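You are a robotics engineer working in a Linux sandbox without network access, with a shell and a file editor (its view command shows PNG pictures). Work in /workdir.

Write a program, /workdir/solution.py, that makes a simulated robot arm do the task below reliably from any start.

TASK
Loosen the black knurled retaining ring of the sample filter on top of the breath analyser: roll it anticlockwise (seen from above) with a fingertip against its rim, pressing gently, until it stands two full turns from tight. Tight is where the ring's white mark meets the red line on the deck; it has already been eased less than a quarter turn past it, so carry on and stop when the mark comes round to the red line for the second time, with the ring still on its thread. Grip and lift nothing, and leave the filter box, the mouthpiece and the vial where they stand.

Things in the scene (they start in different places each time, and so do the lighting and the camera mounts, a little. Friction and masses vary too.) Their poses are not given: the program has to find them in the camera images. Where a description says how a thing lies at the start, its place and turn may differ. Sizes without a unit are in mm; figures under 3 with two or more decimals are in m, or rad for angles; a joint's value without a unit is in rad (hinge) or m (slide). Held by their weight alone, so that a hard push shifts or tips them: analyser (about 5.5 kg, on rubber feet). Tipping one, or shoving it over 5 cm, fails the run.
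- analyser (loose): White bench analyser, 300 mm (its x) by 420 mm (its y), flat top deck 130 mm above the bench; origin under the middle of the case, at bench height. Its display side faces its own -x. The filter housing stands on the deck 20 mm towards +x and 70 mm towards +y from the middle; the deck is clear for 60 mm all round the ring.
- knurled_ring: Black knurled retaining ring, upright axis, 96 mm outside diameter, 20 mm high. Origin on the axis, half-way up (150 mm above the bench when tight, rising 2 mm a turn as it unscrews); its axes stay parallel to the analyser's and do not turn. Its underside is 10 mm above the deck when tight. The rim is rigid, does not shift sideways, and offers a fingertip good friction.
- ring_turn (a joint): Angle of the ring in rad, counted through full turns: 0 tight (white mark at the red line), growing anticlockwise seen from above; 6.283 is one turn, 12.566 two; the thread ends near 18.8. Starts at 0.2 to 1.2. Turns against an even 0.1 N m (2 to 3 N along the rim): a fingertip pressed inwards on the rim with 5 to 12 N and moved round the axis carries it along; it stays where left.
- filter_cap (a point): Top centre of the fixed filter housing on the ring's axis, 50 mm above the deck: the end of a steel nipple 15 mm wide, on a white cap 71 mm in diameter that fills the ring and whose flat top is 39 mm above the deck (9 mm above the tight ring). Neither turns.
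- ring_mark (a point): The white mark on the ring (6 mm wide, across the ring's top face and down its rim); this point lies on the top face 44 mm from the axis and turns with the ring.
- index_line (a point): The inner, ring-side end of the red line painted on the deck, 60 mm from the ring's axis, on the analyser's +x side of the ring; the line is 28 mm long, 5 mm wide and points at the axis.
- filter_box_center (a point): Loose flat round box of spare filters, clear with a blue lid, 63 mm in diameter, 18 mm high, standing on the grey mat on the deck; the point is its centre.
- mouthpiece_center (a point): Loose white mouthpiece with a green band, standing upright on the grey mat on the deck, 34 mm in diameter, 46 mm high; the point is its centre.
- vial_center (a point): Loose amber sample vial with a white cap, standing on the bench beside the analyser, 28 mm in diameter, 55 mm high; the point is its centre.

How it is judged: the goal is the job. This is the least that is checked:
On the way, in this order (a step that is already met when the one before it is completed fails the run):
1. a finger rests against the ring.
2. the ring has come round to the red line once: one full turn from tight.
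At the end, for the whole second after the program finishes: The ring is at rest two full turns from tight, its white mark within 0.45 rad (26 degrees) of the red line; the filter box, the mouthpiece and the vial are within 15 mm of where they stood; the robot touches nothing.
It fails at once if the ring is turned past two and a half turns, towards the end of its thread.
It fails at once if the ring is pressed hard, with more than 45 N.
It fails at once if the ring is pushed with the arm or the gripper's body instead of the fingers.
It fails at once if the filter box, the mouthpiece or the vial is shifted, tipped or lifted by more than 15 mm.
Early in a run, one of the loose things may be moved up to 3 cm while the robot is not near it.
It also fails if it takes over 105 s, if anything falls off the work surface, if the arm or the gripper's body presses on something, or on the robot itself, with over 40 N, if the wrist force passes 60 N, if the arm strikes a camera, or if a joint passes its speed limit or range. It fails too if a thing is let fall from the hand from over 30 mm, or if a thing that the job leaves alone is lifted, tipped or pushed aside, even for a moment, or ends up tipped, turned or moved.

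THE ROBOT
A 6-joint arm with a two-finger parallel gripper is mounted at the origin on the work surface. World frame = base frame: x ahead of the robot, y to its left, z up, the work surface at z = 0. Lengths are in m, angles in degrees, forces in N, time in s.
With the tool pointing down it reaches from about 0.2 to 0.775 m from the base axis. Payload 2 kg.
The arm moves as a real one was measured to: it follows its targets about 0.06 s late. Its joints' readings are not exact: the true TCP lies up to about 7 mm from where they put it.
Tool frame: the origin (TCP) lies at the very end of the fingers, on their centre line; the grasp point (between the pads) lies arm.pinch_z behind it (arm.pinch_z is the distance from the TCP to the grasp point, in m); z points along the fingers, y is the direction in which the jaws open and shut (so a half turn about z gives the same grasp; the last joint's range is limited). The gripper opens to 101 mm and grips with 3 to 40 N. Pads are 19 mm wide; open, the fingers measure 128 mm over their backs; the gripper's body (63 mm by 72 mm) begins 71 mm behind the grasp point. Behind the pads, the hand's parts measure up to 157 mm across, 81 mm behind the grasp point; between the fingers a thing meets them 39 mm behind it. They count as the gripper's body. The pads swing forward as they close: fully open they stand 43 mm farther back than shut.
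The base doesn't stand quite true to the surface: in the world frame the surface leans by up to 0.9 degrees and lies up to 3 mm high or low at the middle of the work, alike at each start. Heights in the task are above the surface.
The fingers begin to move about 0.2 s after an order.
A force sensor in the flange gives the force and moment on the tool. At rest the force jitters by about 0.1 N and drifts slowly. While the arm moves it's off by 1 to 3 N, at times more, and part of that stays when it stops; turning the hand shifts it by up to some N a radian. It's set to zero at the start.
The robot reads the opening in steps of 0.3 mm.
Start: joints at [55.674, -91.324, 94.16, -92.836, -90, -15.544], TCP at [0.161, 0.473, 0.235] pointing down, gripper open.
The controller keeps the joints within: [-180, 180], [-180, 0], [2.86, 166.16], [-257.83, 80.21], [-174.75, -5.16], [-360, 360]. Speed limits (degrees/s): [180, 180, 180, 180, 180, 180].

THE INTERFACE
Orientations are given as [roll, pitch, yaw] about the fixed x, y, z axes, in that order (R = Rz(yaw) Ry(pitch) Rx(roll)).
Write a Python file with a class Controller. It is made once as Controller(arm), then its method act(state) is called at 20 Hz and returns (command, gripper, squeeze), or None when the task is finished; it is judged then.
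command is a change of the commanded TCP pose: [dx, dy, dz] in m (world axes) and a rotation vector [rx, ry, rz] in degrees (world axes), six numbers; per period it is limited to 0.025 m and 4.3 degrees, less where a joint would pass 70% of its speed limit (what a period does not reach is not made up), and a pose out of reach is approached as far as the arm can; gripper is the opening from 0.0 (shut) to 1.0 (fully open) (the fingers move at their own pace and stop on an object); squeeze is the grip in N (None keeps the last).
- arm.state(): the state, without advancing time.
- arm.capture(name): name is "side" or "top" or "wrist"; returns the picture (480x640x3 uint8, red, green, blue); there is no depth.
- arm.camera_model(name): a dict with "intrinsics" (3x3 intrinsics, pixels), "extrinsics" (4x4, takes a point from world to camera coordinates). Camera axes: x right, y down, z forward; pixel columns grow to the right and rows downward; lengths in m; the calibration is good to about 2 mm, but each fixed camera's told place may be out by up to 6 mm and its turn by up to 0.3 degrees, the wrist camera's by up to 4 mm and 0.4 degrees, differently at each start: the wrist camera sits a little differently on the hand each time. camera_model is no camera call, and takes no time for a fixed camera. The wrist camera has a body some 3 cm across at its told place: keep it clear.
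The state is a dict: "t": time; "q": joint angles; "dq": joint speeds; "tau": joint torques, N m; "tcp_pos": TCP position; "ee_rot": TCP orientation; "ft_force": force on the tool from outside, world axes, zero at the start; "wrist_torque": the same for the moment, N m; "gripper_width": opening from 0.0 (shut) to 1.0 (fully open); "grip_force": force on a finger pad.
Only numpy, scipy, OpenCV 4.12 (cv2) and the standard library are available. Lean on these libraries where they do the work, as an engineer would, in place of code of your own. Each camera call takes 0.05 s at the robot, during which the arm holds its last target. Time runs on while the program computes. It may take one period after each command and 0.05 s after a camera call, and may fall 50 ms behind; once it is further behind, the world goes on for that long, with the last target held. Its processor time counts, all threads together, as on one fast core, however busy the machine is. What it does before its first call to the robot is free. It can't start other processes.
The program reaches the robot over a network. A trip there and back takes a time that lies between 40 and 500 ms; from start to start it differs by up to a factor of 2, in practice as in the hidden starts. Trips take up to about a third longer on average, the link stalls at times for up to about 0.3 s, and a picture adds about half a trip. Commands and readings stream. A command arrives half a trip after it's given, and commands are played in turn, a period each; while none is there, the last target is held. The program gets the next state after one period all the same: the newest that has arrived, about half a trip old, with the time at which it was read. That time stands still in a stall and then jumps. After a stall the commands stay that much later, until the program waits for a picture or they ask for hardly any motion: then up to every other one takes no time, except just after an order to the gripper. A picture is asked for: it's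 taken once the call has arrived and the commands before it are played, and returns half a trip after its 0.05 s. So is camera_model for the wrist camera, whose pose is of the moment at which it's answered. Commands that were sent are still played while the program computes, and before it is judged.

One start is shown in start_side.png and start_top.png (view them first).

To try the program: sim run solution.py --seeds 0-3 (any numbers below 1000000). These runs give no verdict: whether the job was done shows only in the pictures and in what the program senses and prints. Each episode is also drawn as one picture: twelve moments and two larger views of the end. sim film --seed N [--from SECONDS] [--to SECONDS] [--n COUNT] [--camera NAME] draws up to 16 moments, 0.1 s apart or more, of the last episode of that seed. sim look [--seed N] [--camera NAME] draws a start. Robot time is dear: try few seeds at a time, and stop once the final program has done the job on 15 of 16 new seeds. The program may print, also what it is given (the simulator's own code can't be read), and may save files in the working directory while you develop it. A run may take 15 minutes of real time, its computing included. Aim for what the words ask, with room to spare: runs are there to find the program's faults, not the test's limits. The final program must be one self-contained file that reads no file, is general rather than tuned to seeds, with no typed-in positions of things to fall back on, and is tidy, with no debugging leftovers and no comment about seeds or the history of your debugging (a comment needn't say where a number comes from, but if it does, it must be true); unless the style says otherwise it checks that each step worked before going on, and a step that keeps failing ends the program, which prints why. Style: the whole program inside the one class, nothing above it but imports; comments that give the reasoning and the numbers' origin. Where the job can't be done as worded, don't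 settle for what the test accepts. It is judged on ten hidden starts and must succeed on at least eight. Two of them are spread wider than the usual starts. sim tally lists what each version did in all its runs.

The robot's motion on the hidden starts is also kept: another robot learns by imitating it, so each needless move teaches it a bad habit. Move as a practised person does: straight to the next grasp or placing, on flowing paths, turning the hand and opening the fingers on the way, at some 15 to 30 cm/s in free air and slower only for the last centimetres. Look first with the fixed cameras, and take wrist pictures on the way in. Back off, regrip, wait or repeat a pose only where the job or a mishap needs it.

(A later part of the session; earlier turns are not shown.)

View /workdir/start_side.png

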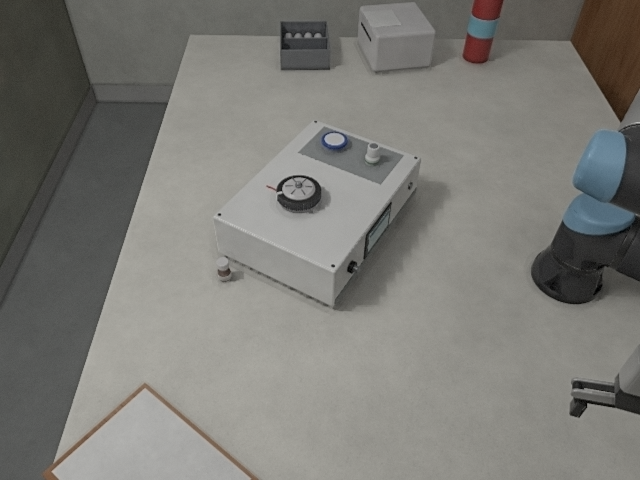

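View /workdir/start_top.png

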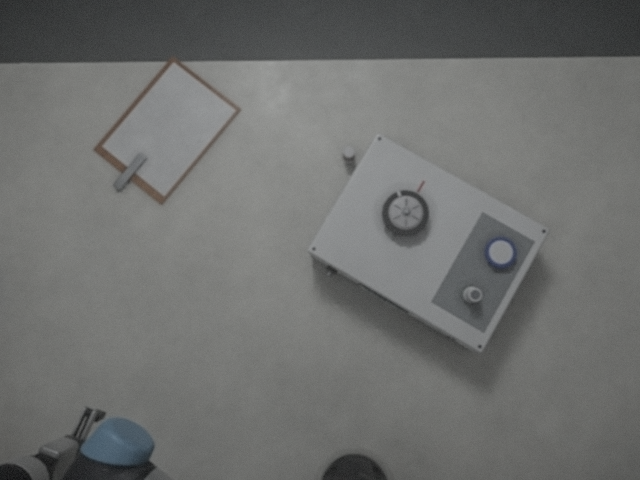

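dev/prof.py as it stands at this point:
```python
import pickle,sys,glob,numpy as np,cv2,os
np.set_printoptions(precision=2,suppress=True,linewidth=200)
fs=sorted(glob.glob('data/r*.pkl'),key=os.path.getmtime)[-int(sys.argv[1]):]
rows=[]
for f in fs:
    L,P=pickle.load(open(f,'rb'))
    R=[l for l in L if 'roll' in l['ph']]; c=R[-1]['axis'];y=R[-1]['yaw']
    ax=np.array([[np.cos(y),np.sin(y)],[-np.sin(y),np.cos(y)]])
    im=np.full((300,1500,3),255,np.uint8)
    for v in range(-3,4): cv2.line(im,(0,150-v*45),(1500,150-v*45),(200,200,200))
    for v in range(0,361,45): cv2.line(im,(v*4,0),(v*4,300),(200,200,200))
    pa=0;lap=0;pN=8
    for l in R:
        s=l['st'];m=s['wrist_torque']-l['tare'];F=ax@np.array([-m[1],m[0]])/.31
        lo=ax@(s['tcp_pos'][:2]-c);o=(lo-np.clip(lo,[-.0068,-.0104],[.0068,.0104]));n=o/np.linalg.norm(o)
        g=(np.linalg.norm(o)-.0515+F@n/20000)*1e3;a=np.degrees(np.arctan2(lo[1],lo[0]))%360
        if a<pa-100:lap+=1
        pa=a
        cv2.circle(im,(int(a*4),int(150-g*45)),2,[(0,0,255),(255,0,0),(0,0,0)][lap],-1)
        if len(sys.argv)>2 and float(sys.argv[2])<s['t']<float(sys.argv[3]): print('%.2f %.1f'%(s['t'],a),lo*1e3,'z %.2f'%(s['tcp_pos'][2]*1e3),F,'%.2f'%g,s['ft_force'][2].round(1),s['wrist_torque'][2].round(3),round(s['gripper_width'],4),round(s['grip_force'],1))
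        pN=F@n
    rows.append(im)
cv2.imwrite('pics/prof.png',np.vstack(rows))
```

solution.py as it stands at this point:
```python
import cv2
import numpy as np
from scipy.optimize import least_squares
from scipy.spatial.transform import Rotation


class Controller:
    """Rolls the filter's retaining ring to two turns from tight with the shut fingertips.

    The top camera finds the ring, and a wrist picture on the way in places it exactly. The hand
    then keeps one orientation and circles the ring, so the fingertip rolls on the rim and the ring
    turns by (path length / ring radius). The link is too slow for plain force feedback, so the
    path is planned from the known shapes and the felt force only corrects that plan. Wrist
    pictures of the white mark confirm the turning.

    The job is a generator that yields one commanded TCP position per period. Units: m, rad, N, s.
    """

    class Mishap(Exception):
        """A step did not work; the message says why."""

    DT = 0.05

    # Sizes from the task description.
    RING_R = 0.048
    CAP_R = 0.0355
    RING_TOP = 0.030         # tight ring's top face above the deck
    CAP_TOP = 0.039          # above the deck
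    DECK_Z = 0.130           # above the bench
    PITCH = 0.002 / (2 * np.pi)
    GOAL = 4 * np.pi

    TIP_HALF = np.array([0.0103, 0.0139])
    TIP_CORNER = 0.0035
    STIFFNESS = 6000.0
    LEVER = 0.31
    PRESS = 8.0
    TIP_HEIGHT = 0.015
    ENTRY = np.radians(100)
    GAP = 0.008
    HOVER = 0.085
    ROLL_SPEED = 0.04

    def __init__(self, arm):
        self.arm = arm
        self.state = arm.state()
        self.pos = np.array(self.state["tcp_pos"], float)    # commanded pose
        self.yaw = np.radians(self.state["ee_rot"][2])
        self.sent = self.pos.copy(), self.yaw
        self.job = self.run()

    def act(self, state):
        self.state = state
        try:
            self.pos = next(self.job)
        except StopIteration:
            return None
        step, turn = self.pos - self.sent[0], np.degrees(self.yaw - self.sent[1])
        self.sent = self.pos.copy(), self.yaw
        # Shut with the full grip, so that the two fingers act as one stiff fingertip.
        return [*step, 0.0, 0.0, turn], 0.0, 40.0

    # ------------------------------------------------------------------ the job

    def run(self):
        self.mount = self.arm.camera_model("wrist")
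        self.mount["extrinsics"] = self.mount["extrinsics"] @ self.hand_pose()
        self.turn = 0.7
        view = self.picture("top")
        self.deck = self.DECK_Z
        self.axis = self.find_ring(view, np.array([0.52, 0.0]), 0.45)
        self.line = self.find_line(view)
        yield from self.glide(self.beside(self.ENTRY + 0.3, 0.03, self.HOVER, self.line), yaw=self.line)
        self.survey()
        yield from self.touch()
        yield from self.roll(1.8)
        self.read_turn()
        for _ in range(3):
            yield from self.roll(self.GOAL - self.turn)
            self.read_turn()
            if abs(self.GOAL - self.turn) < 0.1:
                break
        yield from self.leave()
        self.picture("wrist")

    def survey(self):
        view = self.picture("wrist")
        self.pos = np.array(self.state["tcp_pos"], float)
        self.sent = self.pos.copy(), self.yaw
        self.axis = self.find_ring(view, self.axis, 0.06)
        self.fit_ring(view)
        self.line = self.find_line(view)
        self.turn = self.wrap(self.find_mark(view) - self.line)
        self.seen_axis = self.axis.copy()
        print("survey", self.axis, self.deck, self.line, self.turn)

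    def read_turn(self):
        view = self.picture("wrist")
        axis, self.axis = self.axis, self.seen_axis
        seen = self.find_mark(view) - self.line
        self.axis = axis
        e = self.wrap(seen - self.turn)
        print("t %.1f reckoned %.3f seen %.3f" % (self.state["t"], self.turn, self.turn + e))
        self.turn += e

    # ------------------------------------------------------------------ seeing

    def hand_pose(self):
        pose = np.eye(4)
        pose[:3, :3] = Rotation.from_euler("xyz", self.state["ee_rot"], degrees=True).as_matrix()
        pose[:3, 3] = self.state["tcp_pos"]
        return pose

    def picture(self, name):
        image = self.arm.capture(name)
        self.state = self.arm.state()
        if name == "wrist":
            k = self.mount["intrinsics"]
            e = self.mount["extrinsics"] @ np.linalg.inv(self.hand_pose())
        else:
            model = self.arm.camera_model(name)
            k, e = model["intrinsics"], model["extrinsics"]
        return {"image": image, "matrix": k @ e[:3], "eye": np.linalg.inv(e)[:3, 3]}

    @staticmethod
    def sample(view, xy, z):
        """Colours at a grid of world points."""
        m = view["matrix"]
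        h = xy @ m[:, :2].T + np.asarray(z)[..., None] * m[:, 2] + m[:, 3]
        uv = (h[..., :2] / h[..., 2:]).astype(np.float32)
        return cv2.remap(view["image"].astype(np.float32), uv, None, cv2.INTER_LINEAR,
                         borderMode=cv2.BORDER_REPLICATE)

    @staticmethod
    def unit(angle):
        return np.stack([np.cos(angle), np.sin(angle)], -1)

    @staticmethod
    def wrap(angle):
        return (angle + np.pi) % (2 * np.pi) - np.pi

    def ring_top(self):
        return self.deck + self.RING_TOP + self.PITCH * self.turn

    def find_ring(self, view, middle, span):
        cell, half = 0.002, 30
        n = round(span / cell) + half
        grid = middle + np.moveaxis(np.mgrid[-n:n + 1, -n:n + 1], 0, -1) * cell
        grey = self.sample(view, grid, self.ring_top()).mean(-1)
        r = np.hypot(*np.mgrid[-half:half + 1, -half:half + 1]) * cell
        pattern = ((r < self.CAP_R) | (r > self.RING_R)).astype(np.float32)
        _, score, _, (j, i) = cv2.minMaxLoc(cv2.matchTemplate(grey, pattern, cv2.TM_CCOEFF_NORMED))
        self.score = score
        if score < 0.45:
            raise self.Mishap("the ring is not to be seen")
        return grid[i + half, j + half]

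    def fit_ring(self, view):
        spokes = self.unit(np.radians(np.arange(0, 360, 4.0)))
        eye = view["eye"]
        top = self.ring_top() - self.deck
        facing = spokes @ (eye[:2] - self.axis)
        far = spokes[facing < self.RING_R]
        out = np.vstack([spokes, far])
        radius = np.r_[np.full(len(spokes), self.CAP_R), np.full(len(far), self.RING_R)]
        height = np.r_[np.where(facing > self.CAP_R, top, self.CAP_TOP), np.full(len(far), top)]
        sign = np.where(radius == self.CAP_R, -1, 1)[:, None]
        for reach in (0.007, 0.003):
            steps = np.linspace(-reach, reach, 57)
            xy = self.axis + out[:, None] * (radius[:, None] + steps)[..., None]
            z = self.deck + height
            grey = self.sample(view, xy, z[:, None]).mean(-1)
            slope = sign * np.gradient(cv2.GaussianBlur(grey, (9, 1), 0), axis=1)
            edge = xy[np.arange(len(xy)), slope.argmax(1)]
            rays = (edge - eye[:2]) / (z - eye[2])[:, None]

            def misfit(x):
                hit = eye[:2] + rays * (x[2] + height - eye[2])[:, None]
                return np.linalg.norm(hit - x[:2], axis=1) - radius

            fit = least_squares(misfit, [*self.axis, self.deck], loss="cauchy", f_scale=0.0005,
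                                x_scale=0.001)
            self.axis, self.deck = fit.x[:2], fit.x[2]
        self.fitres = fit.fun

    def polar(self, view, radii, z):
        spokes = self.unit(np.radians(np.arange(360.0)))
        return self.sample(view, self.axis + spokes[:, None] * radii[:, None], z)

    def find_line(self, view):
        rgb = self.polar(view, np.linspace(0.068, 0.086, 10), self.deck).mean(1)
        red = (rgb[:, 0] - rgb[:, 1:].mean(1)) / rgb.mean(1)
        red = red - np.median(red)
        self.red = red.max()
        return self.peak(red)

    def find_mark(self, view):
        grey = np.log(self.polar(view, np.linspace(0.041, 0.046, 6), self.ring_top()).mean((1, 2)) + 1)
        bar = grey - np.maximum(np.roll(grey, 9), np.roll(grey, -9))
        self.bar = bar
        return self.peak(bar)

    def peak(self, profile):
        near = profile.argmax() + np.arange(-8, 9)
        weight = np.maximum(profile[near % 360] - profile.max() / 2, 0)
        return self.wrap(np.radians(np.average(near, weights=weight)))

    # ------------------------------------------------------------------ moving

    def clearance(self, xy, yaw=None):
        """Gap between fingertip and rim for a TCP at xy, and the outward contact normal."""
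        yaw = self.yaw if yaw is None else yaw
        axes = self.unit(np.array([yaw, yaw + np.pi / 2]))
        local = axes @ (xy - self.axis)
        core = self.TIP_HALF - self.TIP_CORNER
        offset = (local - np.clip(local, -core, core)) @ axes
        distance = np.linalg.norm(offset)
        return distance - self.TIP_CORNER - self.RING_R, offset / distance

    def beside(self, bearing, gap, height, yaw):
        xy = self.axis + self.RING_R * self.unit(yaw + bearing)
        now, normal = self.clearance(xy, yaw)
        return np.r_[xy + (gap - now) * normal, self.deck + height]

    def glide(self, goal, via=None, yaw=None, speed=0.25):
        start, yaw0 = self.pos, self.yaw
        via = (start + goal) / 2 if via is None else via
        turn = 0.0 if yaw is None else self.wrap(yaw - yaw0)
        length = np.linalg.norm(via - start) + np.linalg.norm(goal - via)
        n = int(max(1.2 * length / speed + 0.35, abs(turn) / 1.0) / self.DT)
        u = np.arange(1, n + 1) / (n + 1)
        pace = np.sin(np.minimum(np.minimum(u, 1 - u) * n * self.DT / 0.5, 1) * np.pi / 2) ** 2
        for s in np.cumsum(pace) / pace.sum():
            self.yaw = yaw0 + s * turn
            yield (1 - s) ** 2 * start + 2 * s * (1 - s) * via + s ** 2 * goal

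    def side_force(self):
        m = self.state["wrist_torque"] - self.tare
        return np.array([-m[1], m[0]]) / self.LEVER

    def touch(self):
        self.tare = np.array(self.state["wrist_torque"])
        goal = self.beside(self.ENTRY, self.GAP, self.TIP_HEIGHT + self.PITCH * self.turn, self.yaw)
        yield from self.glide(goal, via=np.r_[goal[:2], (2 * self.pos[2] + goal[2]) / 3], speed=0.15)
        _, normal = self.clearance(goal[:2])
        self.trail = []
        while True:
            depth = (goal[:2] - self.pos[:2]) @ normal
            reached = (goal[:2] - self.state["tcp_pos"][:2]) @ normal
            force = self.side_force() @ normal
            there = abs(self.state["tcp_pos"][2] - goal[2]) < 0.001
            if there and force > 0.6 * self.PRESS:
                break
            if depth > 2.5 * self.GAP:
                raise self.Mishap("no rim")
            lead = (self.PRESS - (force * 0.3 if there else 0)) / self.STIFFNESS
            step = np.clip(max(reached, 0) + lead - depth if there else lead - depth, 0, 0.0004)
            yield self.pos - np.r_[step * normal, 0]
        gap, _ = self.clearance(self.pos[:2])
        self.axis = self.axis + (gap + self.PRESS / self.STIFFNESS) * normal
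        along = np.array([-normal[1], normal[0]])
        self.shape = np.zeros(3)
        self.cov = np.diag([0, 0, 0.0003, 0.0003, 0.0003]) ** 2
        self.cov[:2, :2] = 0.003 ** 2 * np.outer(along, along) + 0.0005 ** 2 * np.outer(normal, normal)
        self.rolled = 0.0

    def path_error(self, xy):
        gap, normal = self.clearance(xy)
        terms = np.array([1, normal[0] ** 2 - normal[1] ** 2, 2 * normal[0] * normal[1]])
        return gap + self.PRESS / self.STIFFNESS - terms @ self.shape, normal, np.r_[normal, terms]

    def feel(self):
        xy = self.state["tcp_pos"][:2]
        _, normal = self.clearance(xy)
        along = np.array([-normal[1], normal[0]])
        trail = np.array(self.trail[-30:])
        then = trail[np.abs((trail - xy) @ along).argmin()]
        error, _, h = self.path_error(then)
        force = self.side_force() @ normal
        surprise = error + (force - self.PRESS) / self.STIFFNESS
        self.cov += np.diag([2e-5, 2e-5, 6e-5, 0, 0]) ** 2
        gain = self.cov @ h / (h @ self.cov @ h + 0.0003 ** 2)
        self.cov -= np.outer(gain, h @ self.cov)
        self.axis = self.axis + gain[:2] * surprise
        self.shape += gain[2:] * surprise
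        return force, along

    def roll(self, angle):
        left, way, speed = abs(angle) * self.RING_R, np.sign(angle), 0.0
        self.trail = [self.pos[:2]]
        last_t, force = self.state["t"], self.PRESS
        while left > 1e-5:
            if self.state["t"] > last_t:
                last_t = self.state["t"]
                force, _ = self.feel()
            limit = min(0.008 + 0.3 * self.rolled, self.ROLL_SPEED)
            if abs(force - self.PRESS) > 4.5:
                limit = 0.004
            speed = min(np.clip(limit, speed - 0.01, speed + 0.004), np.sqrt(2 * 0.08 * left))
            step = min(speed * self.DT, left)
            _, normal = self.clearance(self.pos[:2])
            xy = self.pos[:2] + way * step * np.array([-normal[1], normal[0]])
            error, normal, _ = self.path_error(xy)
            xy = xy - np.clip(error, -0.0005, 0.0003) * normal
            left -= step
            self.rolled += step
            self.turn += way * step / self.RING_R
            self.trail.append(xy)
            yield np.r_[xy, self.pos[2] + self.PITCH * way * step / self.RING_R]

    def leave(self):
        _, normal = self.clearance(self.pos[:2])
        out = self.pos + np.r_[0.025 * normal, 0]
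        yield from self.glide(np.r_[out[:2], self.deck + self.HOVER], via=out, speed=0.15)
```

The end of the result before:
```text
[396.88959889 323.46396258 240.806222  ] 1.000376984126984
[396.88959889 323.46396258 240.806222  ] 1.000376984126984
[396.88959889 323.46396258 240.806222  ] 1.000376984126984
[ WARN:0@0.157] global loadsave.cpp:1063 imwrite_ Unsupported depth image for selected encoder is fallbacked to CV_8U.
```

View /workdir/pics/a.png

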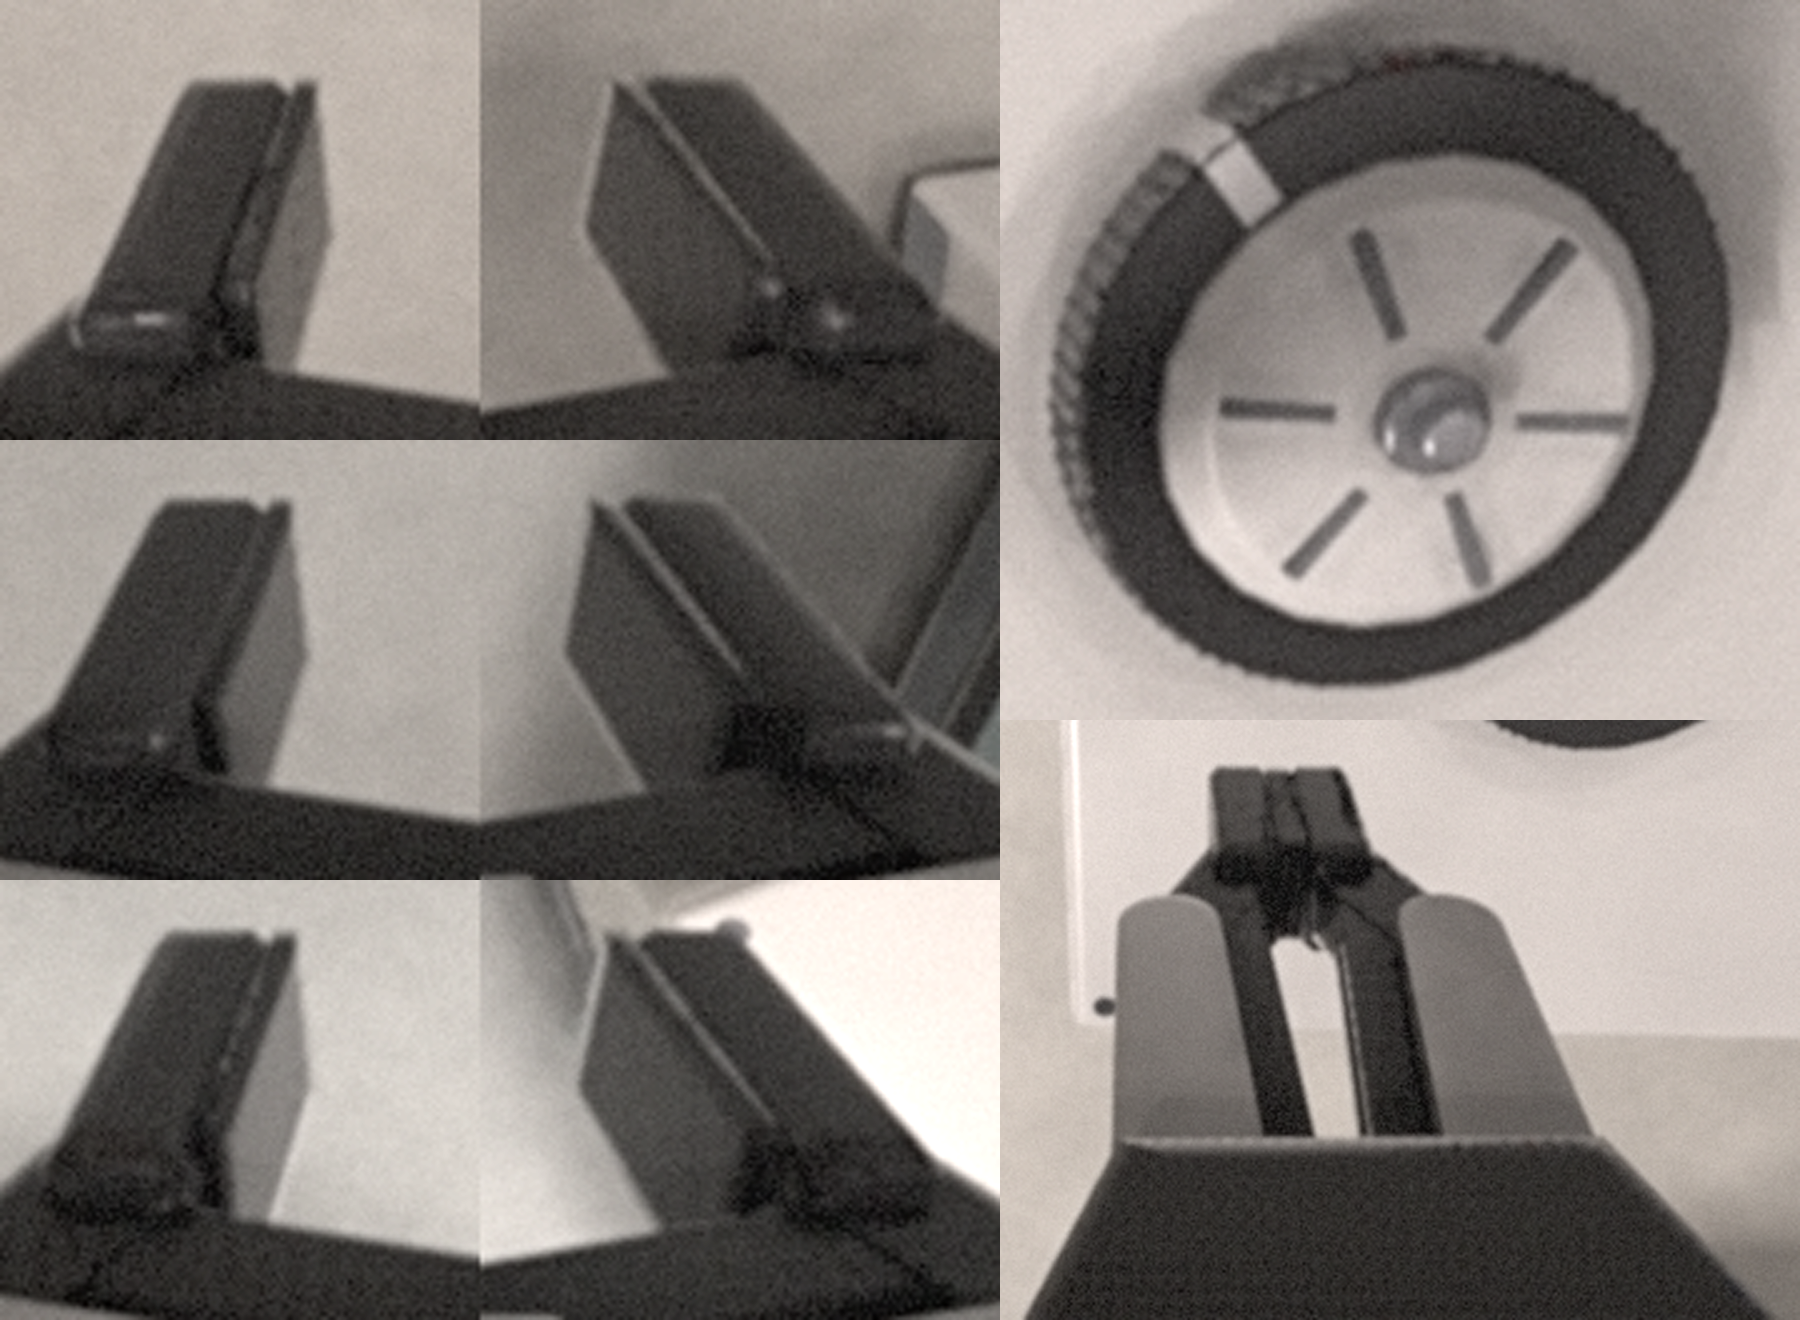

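```bash
cd /workdir; mkdir -p old; mv data/r* old/; cat dev/logged.py - > dev/e3.py <<'E'
_D=Controller
class Controller(_D):
    TIP_HEIGHT=.008
    def run(s):
        s.mount = s.arm.camera_model("wrist")
        s.mount["extrinsics"] = s.mount["extrinsics"] @ s.hand_pose()
        s.turn=.7; v=s.picture('top'); s.deck=.13
        s.axis=s.find_ring(v,np.array([.52,0]),.45); s.line=s.find_line(v)
        yield from s.glide(s.beside(np.radians(120),.025,.085,s.line),yaw=s.line)
        s.survey()
        g=s.beside(s.ENTRY,.012,0,s.yaw); g[2]=.14
        yield from s.glide(g,via=np.r_[g[:2],.18],speed=.15)
        for i in range(12): yield s.pos
        f0=s.state['ft_force'][2]
        while s.state['ft_force'][2]-f0<5:
            yield np.r_[s.pos[:2],np.clip(s.state['tcp_pos'][2]-.001,s.pos[2]-.0003,s.pos[2])]
        s.deck=s.state['tcp_pos'][2]+.0001; print('deck',s.deck)
        yield from s.glide(s.pos+[0,0,.008])
        for i in range(12): yield s.pos
        yield from s.touch()
        yield from s.roll(1.8)
        s.read_turn()
        yield from s.roll(s.GOAL-s.turn)
        s.read_turn()
        yield from s.leave()
        s.picture('wrist')
E
sim run dev/e3.py --seeds 1-8 | grep -v drawn; python3 dev/an.py 8; python3 dev/prof.py 8
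```

View /workdir/pics/prof.png

View /workdir/pics/an.png

```text
seed 1: ran (38.33 s, 0.05 s of it while the program computed)
  peaks (forces smoothed over 0.04 s; joint_speed as a share of its limit): {'wrist_N': 17.09, 'joint_speed': 0.18}
  printed:
    survey [0.48580646 0.12291594] 0.12398163644345679 0.6999952846397846 0.6046916619208358
    deck 0.1265058278551224
    t 19.9 reckoned 2.405 seen 2.309
    t 35.5 reckoned 12.566 seen 12.915
    log r22012_7501
seed 2: ran (35.22 s)
  peaks (forces smoothed over 0.04 s; joint_speed as a share of its limit): {'wrist_N': 19.62, 'joint_speed': 0.15}
  printed:
    survey [0.55641322 0.09093297] 0.11744271346180629 0.06660729297608903 0.9052394142255462
    deck 0.12756946674806618
    t 17.4 reckoned 2.705 seen 2.596
    t 32.4 reckoned 12.566 seen 13.046
    log r22011_7506
seed 3: ran (36.94 s)
  peaks (forces smoothed over 0.04 s; joint_speed as a share of its limit): {'wrist_N': 17.87, 'joint_speed': 0.15}
  printed:
    survey [0.63959516 0.00792171] 0.1265422834599789 0.06527442745691792 0.8501664184852564
    deck 0.12864183992127265
    t 19.6 reckoned 2.650 seen 2.613
    t 34.1 reckoned 12.566 seen 12.949
    log r22012_7505
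seed 4: ran (35.09 s)
  peaks (forces smoothed over 0.04 s; joint_speed as a share of its limit): {'wrist_N': 17.8, 'joint_speed': 0.15}
  printed:
    survey [0.6283897  0.03030229] 0.12159774566880024 -0.2989419900643 1.1340024483990065
    deck 0.1287376105832696
    t 18.4 reckoned 2.934 seen 2.857
    t 32.2 reckoned 12.566 seen 12.925
    log r22010_7504
seed 5: ran (35.71 s)
  peaks (forces smoothed over 0.04 s; joint_speed as a share of its limit): {'wrist_N': 18.14, 'joint_speed': 0.16}
  printed:
    survey [0.56182583 0.17989872] 0.12262556875298888 -0.3459998263164028 0.706498820947246
    deck 0.12762781309305676
    t 18.4 reckoned 2.506 seen 2.454
    t 32.8 reckoned 12.566 seen 12.932
    log r22041_8374
seed 6: ran (38.24 s)
  peaks (forces smoothed over 0.04 s; joint_speed as a share of its limit): {'wrist_N': 21.2, 'joint_speed': 0.18}
  printed:
    survey [ 0.4996654  -0.07573526] 0.1259032887941836 -0.2609795247901481 0.4081017911511542
    deck 0.12768533643070612
    t 19.7 reckoned 2.208 seen 2.172
    t 35.2 reckoned 12.566 seen 12.935
    log r22044_8429
seed 7: ran (36.48 s)
  peaks (forces smoothed over 0.04 s; joint_speed as a share of its limit): {'wrist_N': 17.58, 'joint_speed': 0.17}
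  printed:
    survey [0.52942362 0.12932161] 0.12586988135420799 -0.4941785448743232 1.0036440512121612
    deck 0.12758989181135835
    t 19.1 reckoned 2.804 seen 2.769
    t 33.6 reckoned 12.566 seen 12.929
    log r22042_8476
seed 8: ran (37.97 s)
  peaks (forces smoothed over 0.04 s; joint_speed as a share of its limit): {'wrist_N': 22.48, 'joint_speed': 0.16}
  printed:
    survey [0.47336252 0.10498701] 0.12533201976941363 -0.01594711869560328 0.8001405300262436
    deck 0.126773314560496
    t 19.6 reckoned 2.600 seen 2.523
    t 35.1 reckoned 12.566 seen 12.992
    log r22044_8513
8 run
data/r22010_7504.pkl T 33.3 N [ 3.15  3.51  7.64 16.37 19.59] axis [629.6   33.06] touch-seen [1.21 2.75] shape [-0.73  0.56  0.22] deck 128.7 yaw -0.30
data/r22011_7506.pkl T 33.5 N [ 1.37  3.27  7.41 16.41 20.01] axis [560.87  96.56] touch-seen [4.46 5.63] shape [-0.49  0.53  0.46] deck 127.6 yaw 0.10
data/r22012_7501.pkl T 36.6 N [ 1.75  2.84  7.44 15.39 16.99] axis [488.62 125.25] touch-seen [2.82 2.34] shape [-0.41  0.11  0.68] deck 126.5 yaw 0.71
data/r22012_7505.pkl T 35.2 N [ 2.59  3.32  7.6  16.1  20.82] axis [639.8   10.67] touch-seen [0.2  2.75] shape [-0.75  0.53  0.37] deck 128.6 yaw 0.07
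data/r22041_8374.pkl T 33.9 N [ 1.92  3.52  7.64 16.84 18.64] axis [561.15 184.33] touch-seen [-0.67  4.43] shape [-0.61  0.39  0.36] deck 127.6 yaw -0.31
data/r22042_8476.pkl T 34.8 N [ 0.02  3.18  7.76 15.56 18.97] axis [530.26 130.42] touch-seen [0.84 1.1 ] shape [-0.47  0.3   0.22] deck 127.6 yaw -0.46
data/r22044_8429.pkl T 36.3 N [ 0.7   3.07  7.5  18.48 21.81] axis [501.6 -71.6] touch-seen [1.93 4.14] shape [-0.85  0.54  0.06] deck 127.7 yaw -0.26
data/r22044_8513.pkl T 36.2 N [ 1.85  3.15  7.45 18.96 22.86] axis [475.37 107.45] touch-seen [2.01 2.46] shape [-0.61  0.46  0.38] deck 126.8 yaw -0.01
```

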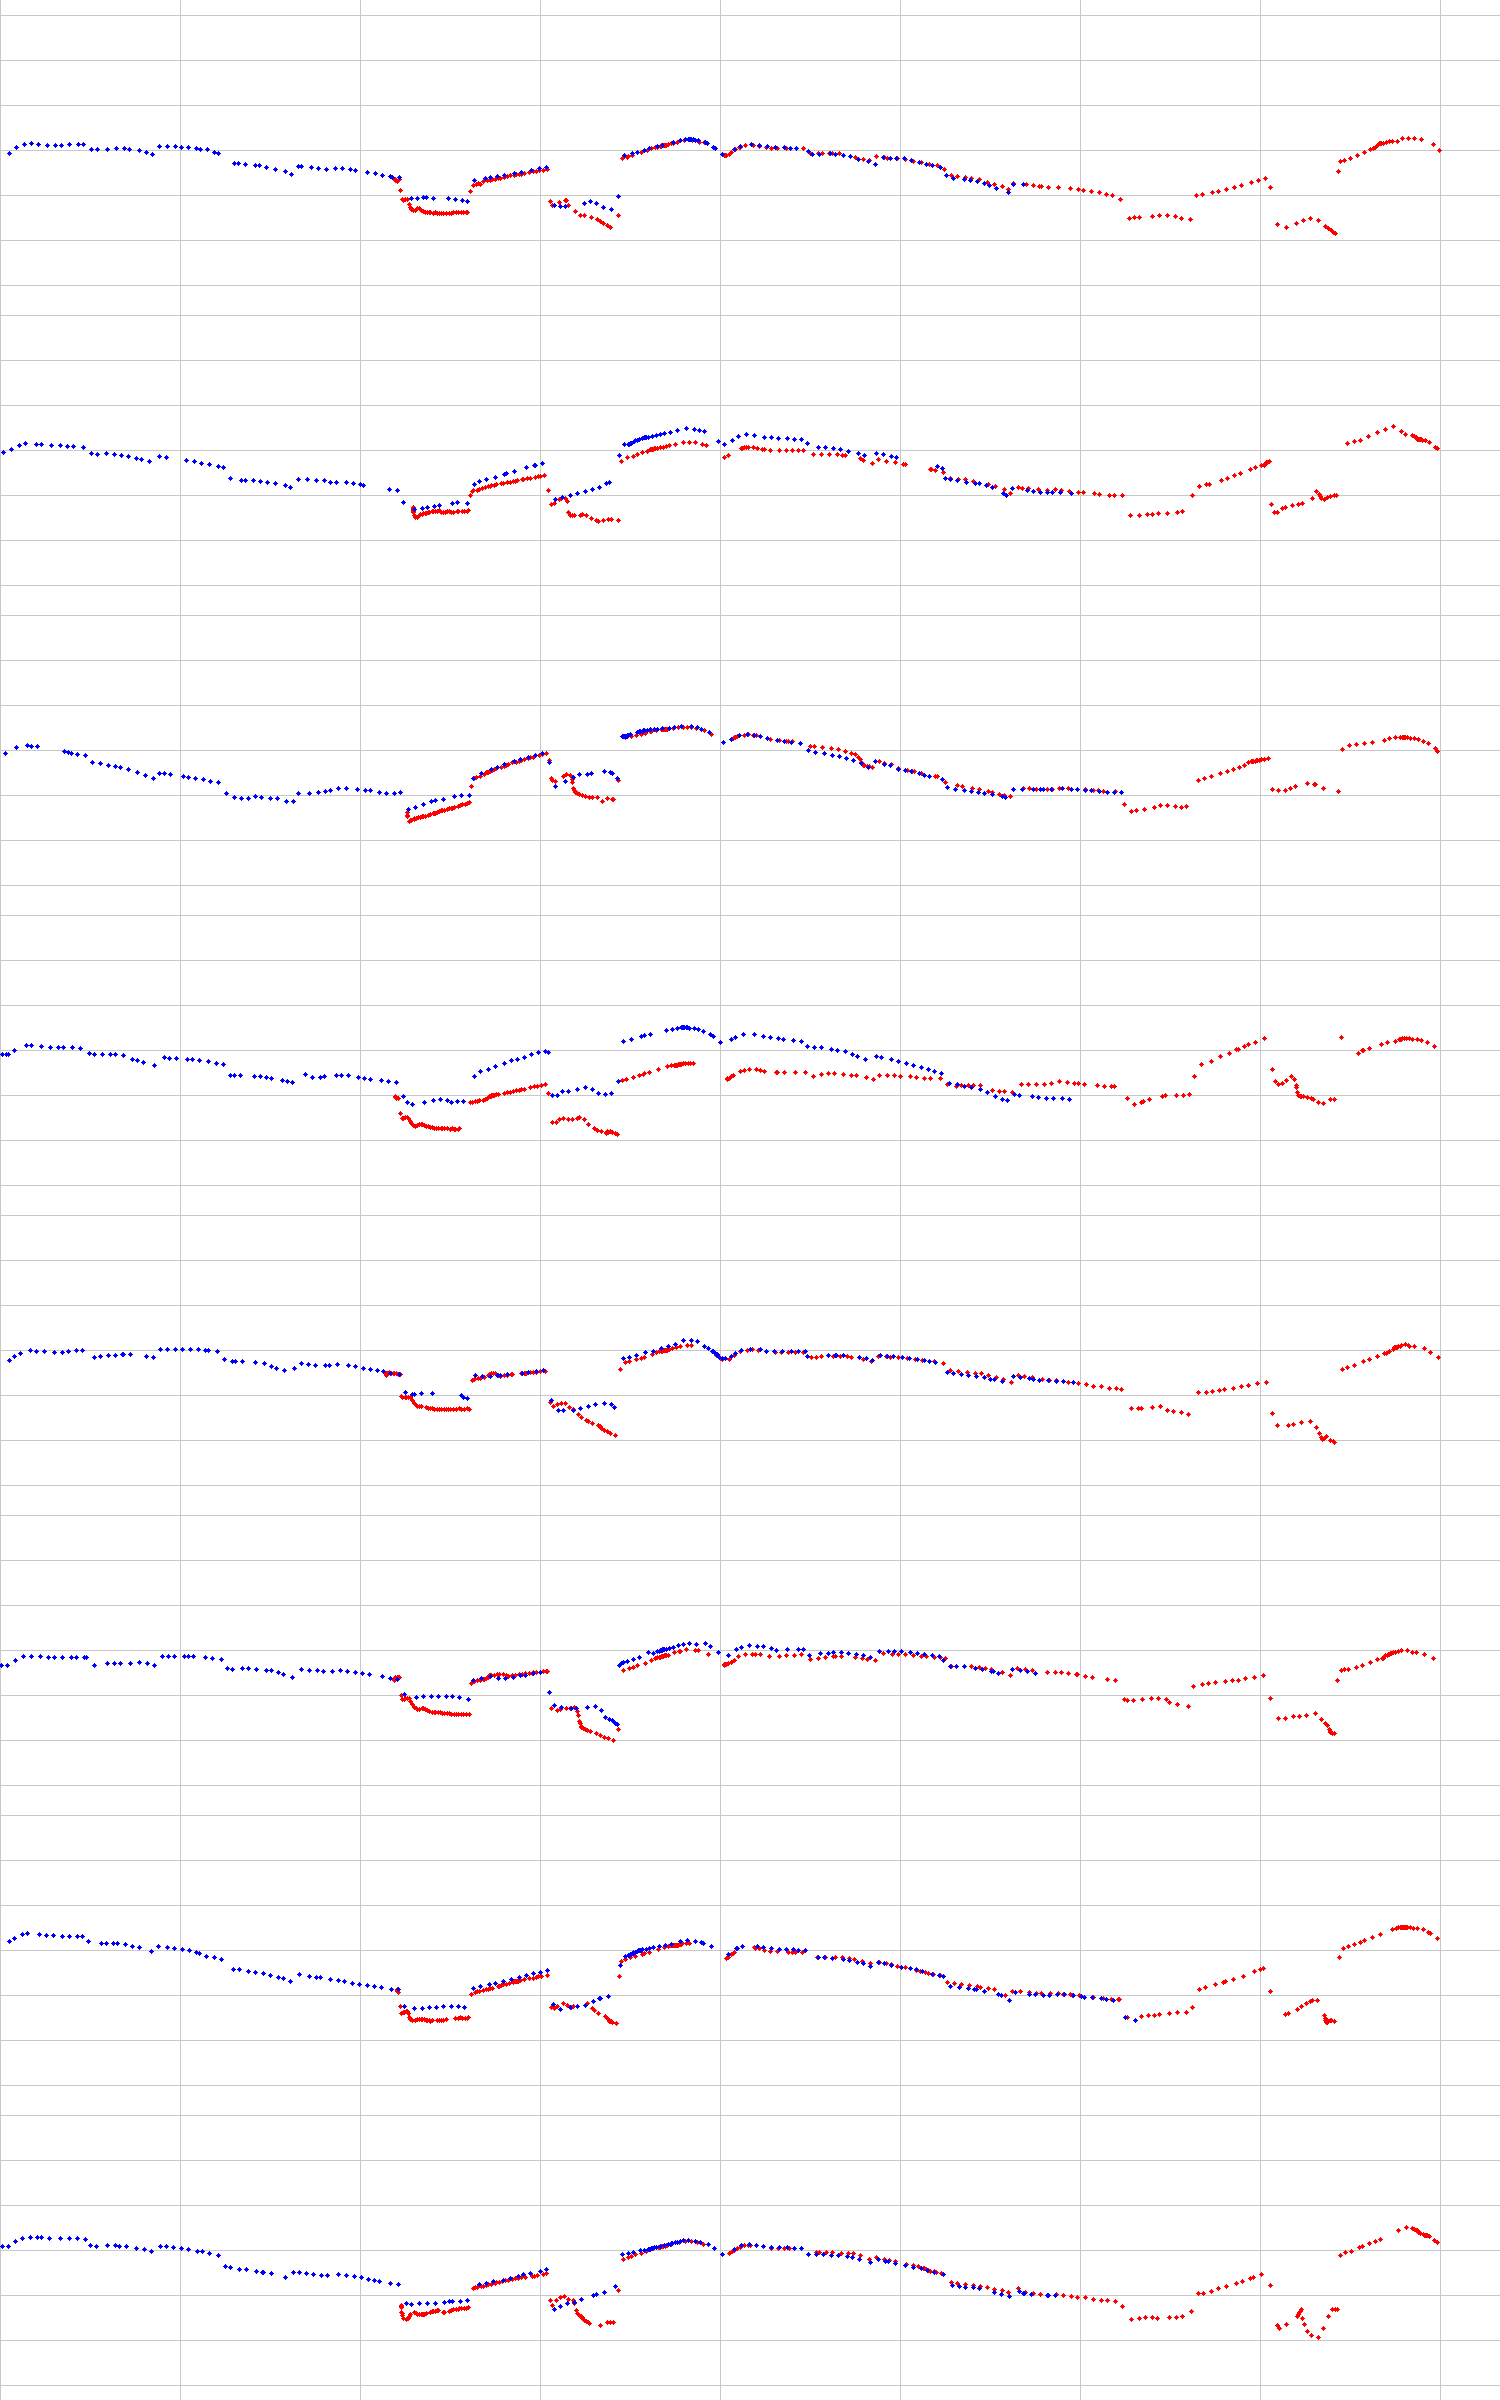

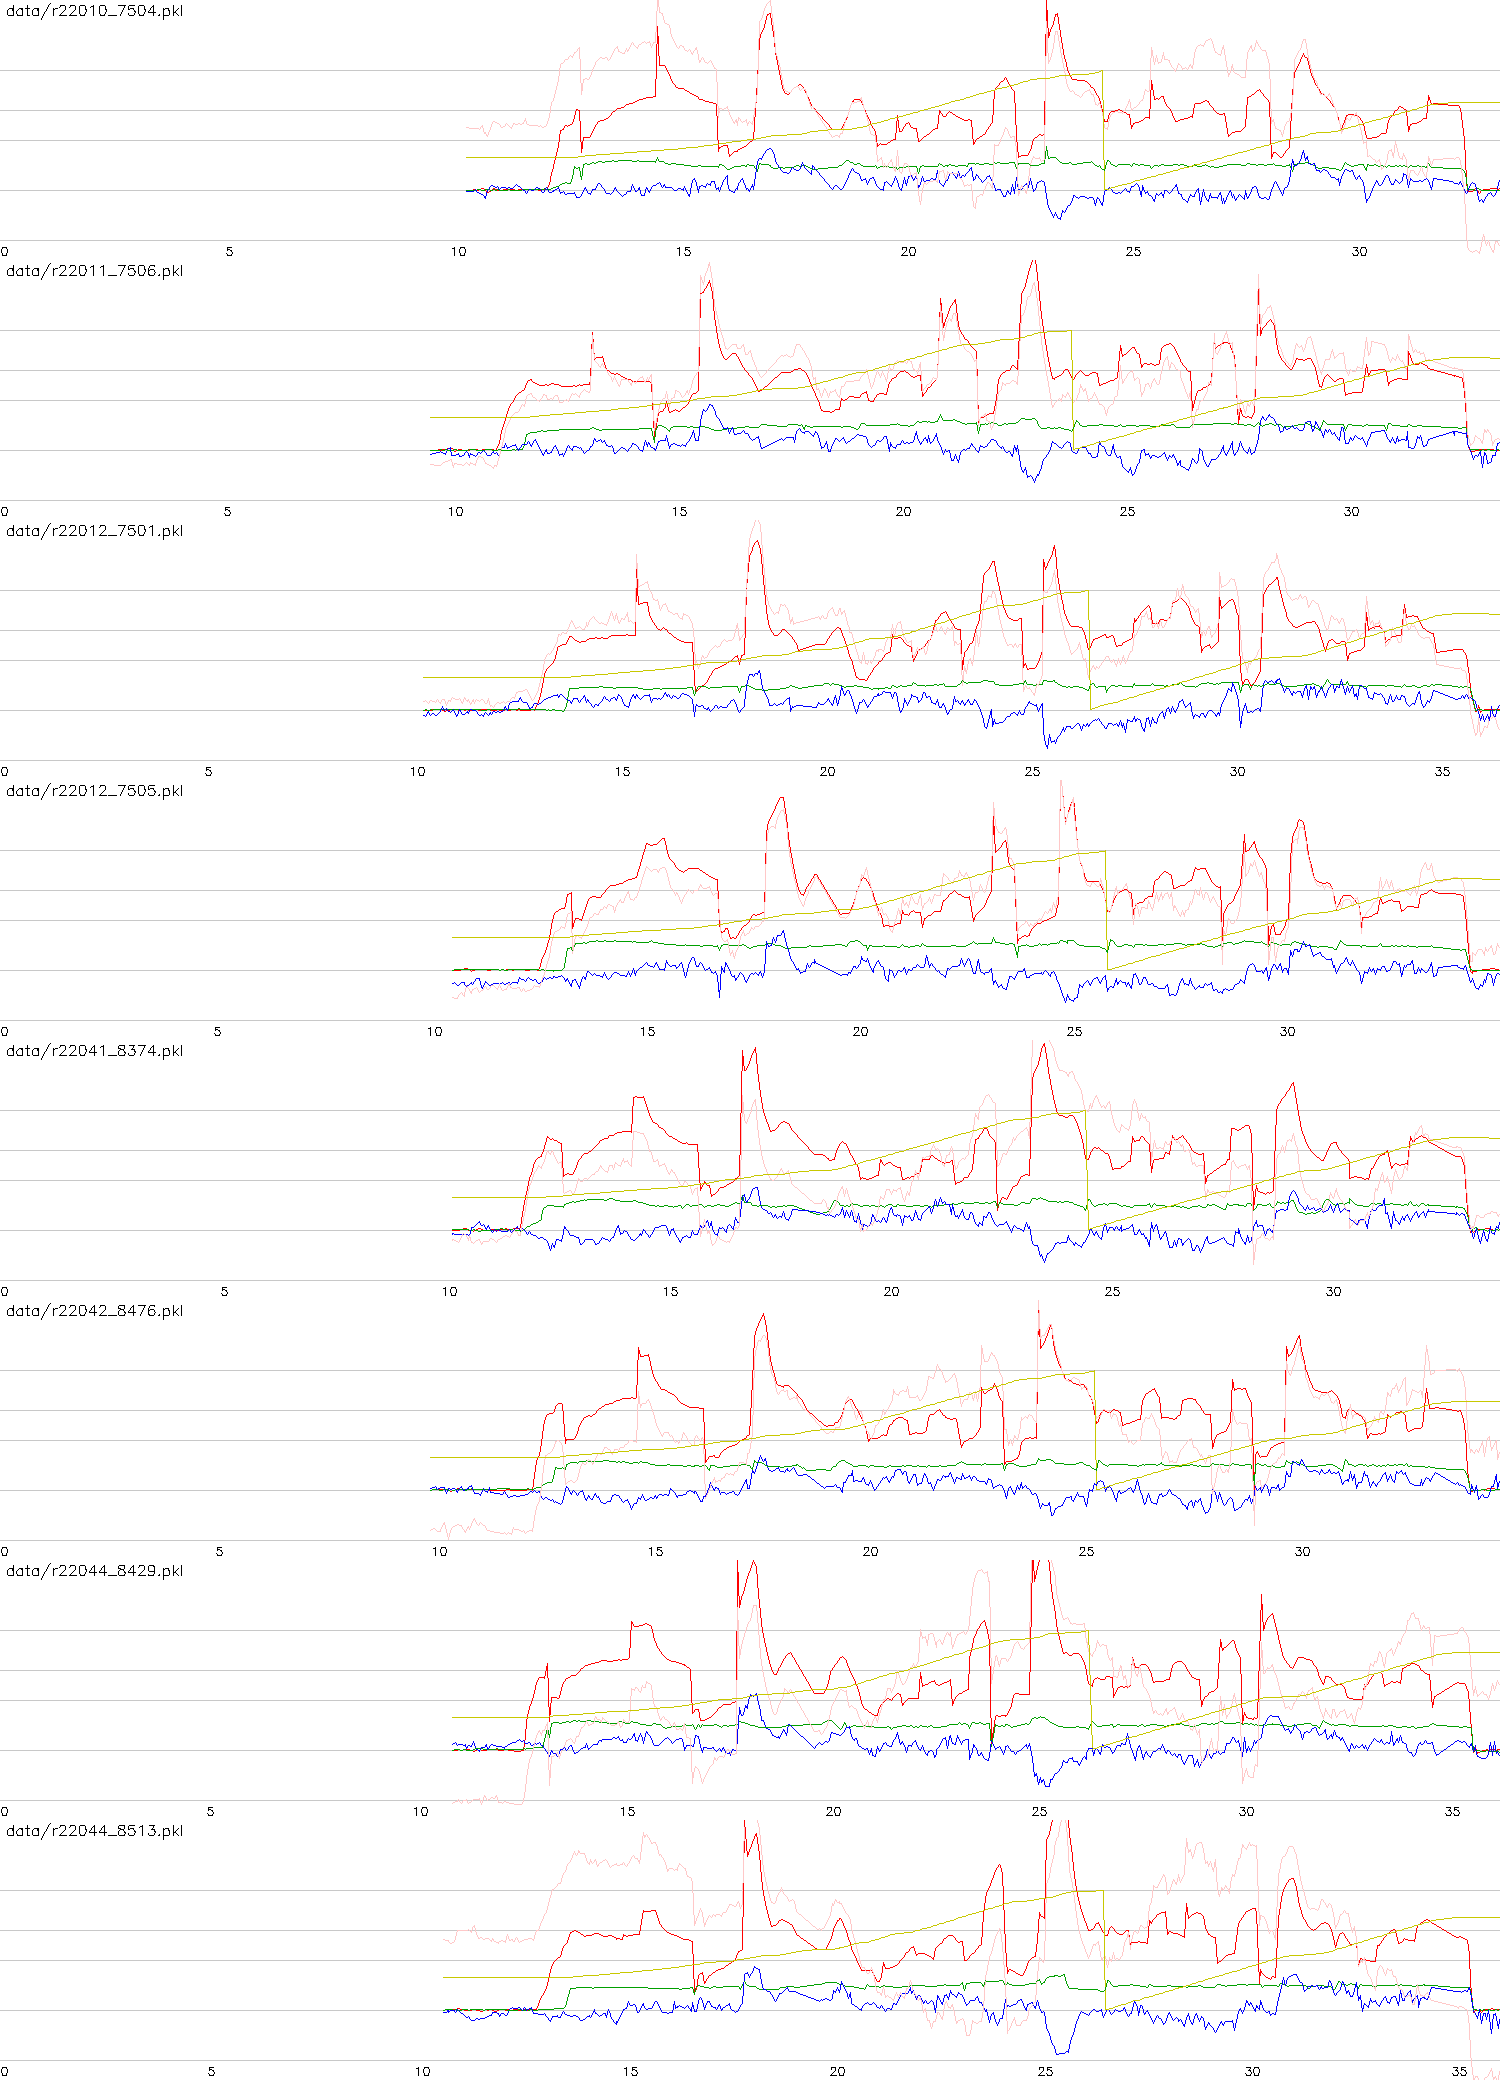

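```bash
cd /workdir; mkdir -p cal; mv data/r* cal/; cat > dev/t2.py <<'E'
import sys; sys.path.insert(0,'.')
from solution import *
import pickle,glob
np.set_printoptions(precision=2,suppress=True,linewidth=200)
D=[pickle.load(open(f,'rb')) for f in sorted(glob.glob('cal/r*'))]
A=[[1,.49785-.55,-.039-.1]];b=[.1276]
for L,P in D:
    l=[l for l in L if l['ph']==['run']][-1]; A.append([1,l['pos'][0]-.55,l['pos'][1]-.1]); b.append(float(l['deck']))
A=np.array(A);w=np.linalg.lstsq(A,b,rcond=None)[0];print(w*1e3,(A@w-b)*1e3)
c=Controller.__new__(Controller)
for L,P in D:
    R=[l for l in L if 'roll' in l['ph']]; tr=R[-1]['axis'];y=R[-1]['yaw']; Rm=np.array([[np.cos(y),np.sin(y)],[-np.sin(y),np.cos(y)]])
    c.deck=w@[1,tr[0]-.55,tr[1]-.1]; 
    out=[]
    for k in (1,2,3):
        v=P[k][1]; c.turn=float(P[k][4]['turn']); c.axis=tr.copy()
        sp=c.unit(np.radians(np.arange(0,360,3.)))
        def edges(R0,z,sg,sp):
            st=np.linspace(-.006,.006,97); xy=c.axis+sp[:,None]*(R0+st)[:,None]
            g=c.sample(v,xy,z).mean(-1); sl=sg*np.gradient(cv2.GaussianBlur(g,(13,1),0),axis=1)
            return xy[np.arange(len(xy)),sl.argmax(1)]
        def circ(p):
            return least_squares(lambda x:np.linalg.norm(p-x[:2],axis=1)-x[2],[*c.axis,.04],loss='cauchy',f_scale=.0004,x_scale=.001)
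        fi=circ(edges(.0355,c.ring_top(),-1,sp)); far=sp[sp@(v['eye'][:2]-tr)<.04]; fo=circ(edges(.048,c.ring_top(),1,far))
        out.append('in %s %.2f %.2f out %s %.2f'%(Rm@(fi.x[:2]-tr)*1e3,fi.x[2]*1e3,np.mean(abs(fi.fun)<.0007),Rm@(fo.x[:2]-tr)*1e3,fo.x[2]*1e3))
    print(' | '.join(out))
E
python3 dev/t2.py
```

```text
[127.82   9.89  -2.52] [ 0.05 -0.03 -0.01 -0.05 -0.03  0.06  0.02 -0.01  0.  ]
in [ 0.57 -0.85] 35.05 1.00 out [1.31 0.22] 46.88 | in [ 1.63 -0.48] 34.44 1.00 out [ 2.07 -0.35] 46.07 | in [ 3.11 -0.82] 32.43 0.97 out [ 3.87 -1.48] 46.28
in [-3.83 -3.46] 35.81 0.98 out [-3.3  -2.94] 47.58 | in [-2.2  -1.71] 35.24 0.99 out [-1.77 -1.89] 47.11 | in [-1.35 -0.37] 32.92 0.91 out [-0.39 -1.31] 47.30
in [-3.37  0.68] 35.65 1.00 out [-2.75  1.52] 47.50 | in [-1.4   1.76] 35.42 1.00 out [-0.75  1.73] 47.37 | in [-1.19  3.28] 33.51 0.80 out [-0.01  2.28] 48.25
in [-0.43 -2.62] 35.91 1.00 out [ 0.13 -1.79] 47.67 | in [ 1.31 -1.3 ] 35.57 0.97 out [ 1.73 -1.21] 47.48 | in [1.05 0.89] 33.41 0.93 out [1.58 0.43] 47.64
in [ 2.37 -2.69] 35.48 0.99 out [ 3.24 -1.94] 47.11 | in [ 3.49 -2.12] 34.81 1.00 out [ 4.11 -1.89] 46.53 | in [-2.11  1.21] 35.28 0.32 out [ 5.47 -1.88] 46.48
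in [-0.41 -1.58] 35.97 1.00 out [ 0.07 -0.78] 47.75 | in [0.62 0.  ] 35.47 0.94 out [0.98 0.05] 47.41 | in [0.55 1.1 ] 33.06 0.97 out [1.23 0.37] 47.42
in [-1.02 -4.67] 35.99 1.00 out [-0.16 -3.4 ] 47.97 | in [ 0.24 -2.43] 35.88 1.00 out [ 0.74 -2.19] 47.91 | in [-0.56  0.3 ] 33.73 0.80 out [ 0.37 -0.37] 48.41
in [-2.12 -2.44] 35.80 1.00 out [-1.44 -1.64] 47.82 | in [-0.6  -0.16] 35.51 1.00 out [-0.03 -0.11] 47.43 | in [0.23 1.85] 33.18 0.91 out [1.21 1.05] 47.58
```

```bash
cd /workdir; python3 - <<'E'
s=open('solution.py').read()
a=s.index('    def fit_ring'); b=s.index('    def polar')
s=s[:a]+'''    def fit_ring(self, view, axis):
        eye, top = view["eye"], self.ring_top(axis)
        spokes = self.unit(np.radians(np.arange(0, 360, 3.0)))
        facing = spokes @ (eye[:2] - axis)
        inner, outer = spokes[facing > -0.04], spokes[facing < 0.04]
        out = np.vstack([inner, outer])
        radius = np.r_[np.full(len(inner), self.CAP_R), np.full(len(outer), self.FACE_R)]
        sign = np.where(radius == self.CAP_R, -1, 1)[:, None]
        centre = np.r_[axis, top]
        for reach in (0.007, 0.003):
            steps = np.linspace(-reach, reach, 57)
            xy = centre[:2] + out[:, None] * (radius[:, None] + steps)[..., None]
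            grey = self.sample(view, xy, centre[2]).mean(-1)
            slope = sign * np.gradient(cv2.GaussianBlur(grey, (9, 1), 0), axis=1)
            rays = (xy[np.arange(len(xy)), slope.argmax(1)] - eye[:2]) / (centre[2] - eye[2])

            def misfit(c):
                return np.linalg.norm(eye[:2] + rays * (c[2] - eye[2]) - c[:2], axis=1) - radius

            fit = least_squares(misfit, centre, loss="cauchy", f_scale=0.0005, x_scale=0.001)
            centre = fit.x
        self.fitres = fit.fun
        return centre

    def find_tip(self, view, z):
        cell, half, n = 0.00025, 72, 112
        axes = self.unit(np.array([self.yaw, self.yaw + np.pi / 2]))
        offsets = np.moveaxis(np.mgrid[-n:n + 1, -n:n + 1], 0, -1) * cell @ axes
        grey = self.sample(view, view["tcp"][:2] + offsets, z).mean(-1)
        x, y = np.mgrid[0:half + 1, -half:half + 1] * cell
        pattern = ((x > self.TIP_HALF[0]) | (abs(y) > self.TIP_HALF[1])).astype(np.float32)
        _, score, _, (j, i) = cv2.minMaxLoc(cv2.matchTemplate(grey[half:], pattern, cv2.TM_CCOEFF_NORMED))
        self.tipscore = score
        return offsets[i + half, j + half]

'''+s[b:]
open('dev/v2.py','w').write(s.replace("def ring_top(self):","def ring_top(self,axis=None):"))
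E
cat > dev/t3.py <<'E'
import sys; sys.path.insert(0,'dev')
from v2 import *
import pickle,glob
np.set_printoptions(precision=2,suppress=True,linewidth=200)
D=[pickle.load(open(f,'rb')) for f in sorted(glob.glob('cal/r*'))]
c=Controller.__new__(Controller);c.FACE_R=.0474
for L,P in D:
    R=[l for l in L if 'roll' in l['ph']]; tr=R[-1]['axis'];y=c.yaw=R[-1]['yaw']; Rm=np.array([[np.cos(y),np.sin(y)],[-np.sin(y),np.cos(y)]])
    c.deck=.12782+.00989*(tr[0]-.55)-.00252*(tr[1]-.1); out=[]
    for k in (1,2,3):
        v=P[k][1]; v['tcp']=P[k][2]['tcp_pos']; c.turn=float(P[k][4]['turn'])
        x=c.fit_ring(v,c.find_ring(v,tr,.06)); dz=x[2]-c.ring_top()
        out.append('%s dz %5.1f inl %.2f'%(Rm@(x[:2]-tr)*1e3,dz*1e3,np.mean(abs(c.fitres)<.001)))
        if k==1:
            t=c.find_tip(v,v['tcp'][2]+dz); out.append('tip %s %.2f -> %s'%(Rm@t*1e3,c.tipscore,Rm@(x[:2]-t-tr)*1e3))
    print(' | '.join(out))
E
python3 dev/t3.py
```

```text
[-0.12 -2.31] dz  -4.7 inl 0.96 | tip [-1.5 -1.5] 0.95 -> [ 1.38 -0.81] | [ 0.79 -0.89] dz  -4.4 inl 0.94 | [-3.13  3.03] dz -10.6 inl 0.70
[-3.43 -2.95] dz   0.3 inl 1.00 | tip [-3.75 -2.25] 0.95 -> [ 0.32 -0.7 ] | [-2.29 -1.87] dz  -0.9 inl 0.96 | [-7.38  2.15] dz  -7.2 inl 0.74
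Traceback (most recent call last):
  File "/workdir/dev/t3.py", line 12, in <module>
    x=c.fit_ring(v,c.find_ring(v,tr,.06)); dz=x[2]-c.ring_top()
                   ~~~~~~~~~~~^^^^^^^^^^
  File "/workdir/dev/v2.py", line 155, in find_ring
    raise self.Mishap("the ring is not to be seen")
v2.Controller.Mishap: the ring is not to be seen
```

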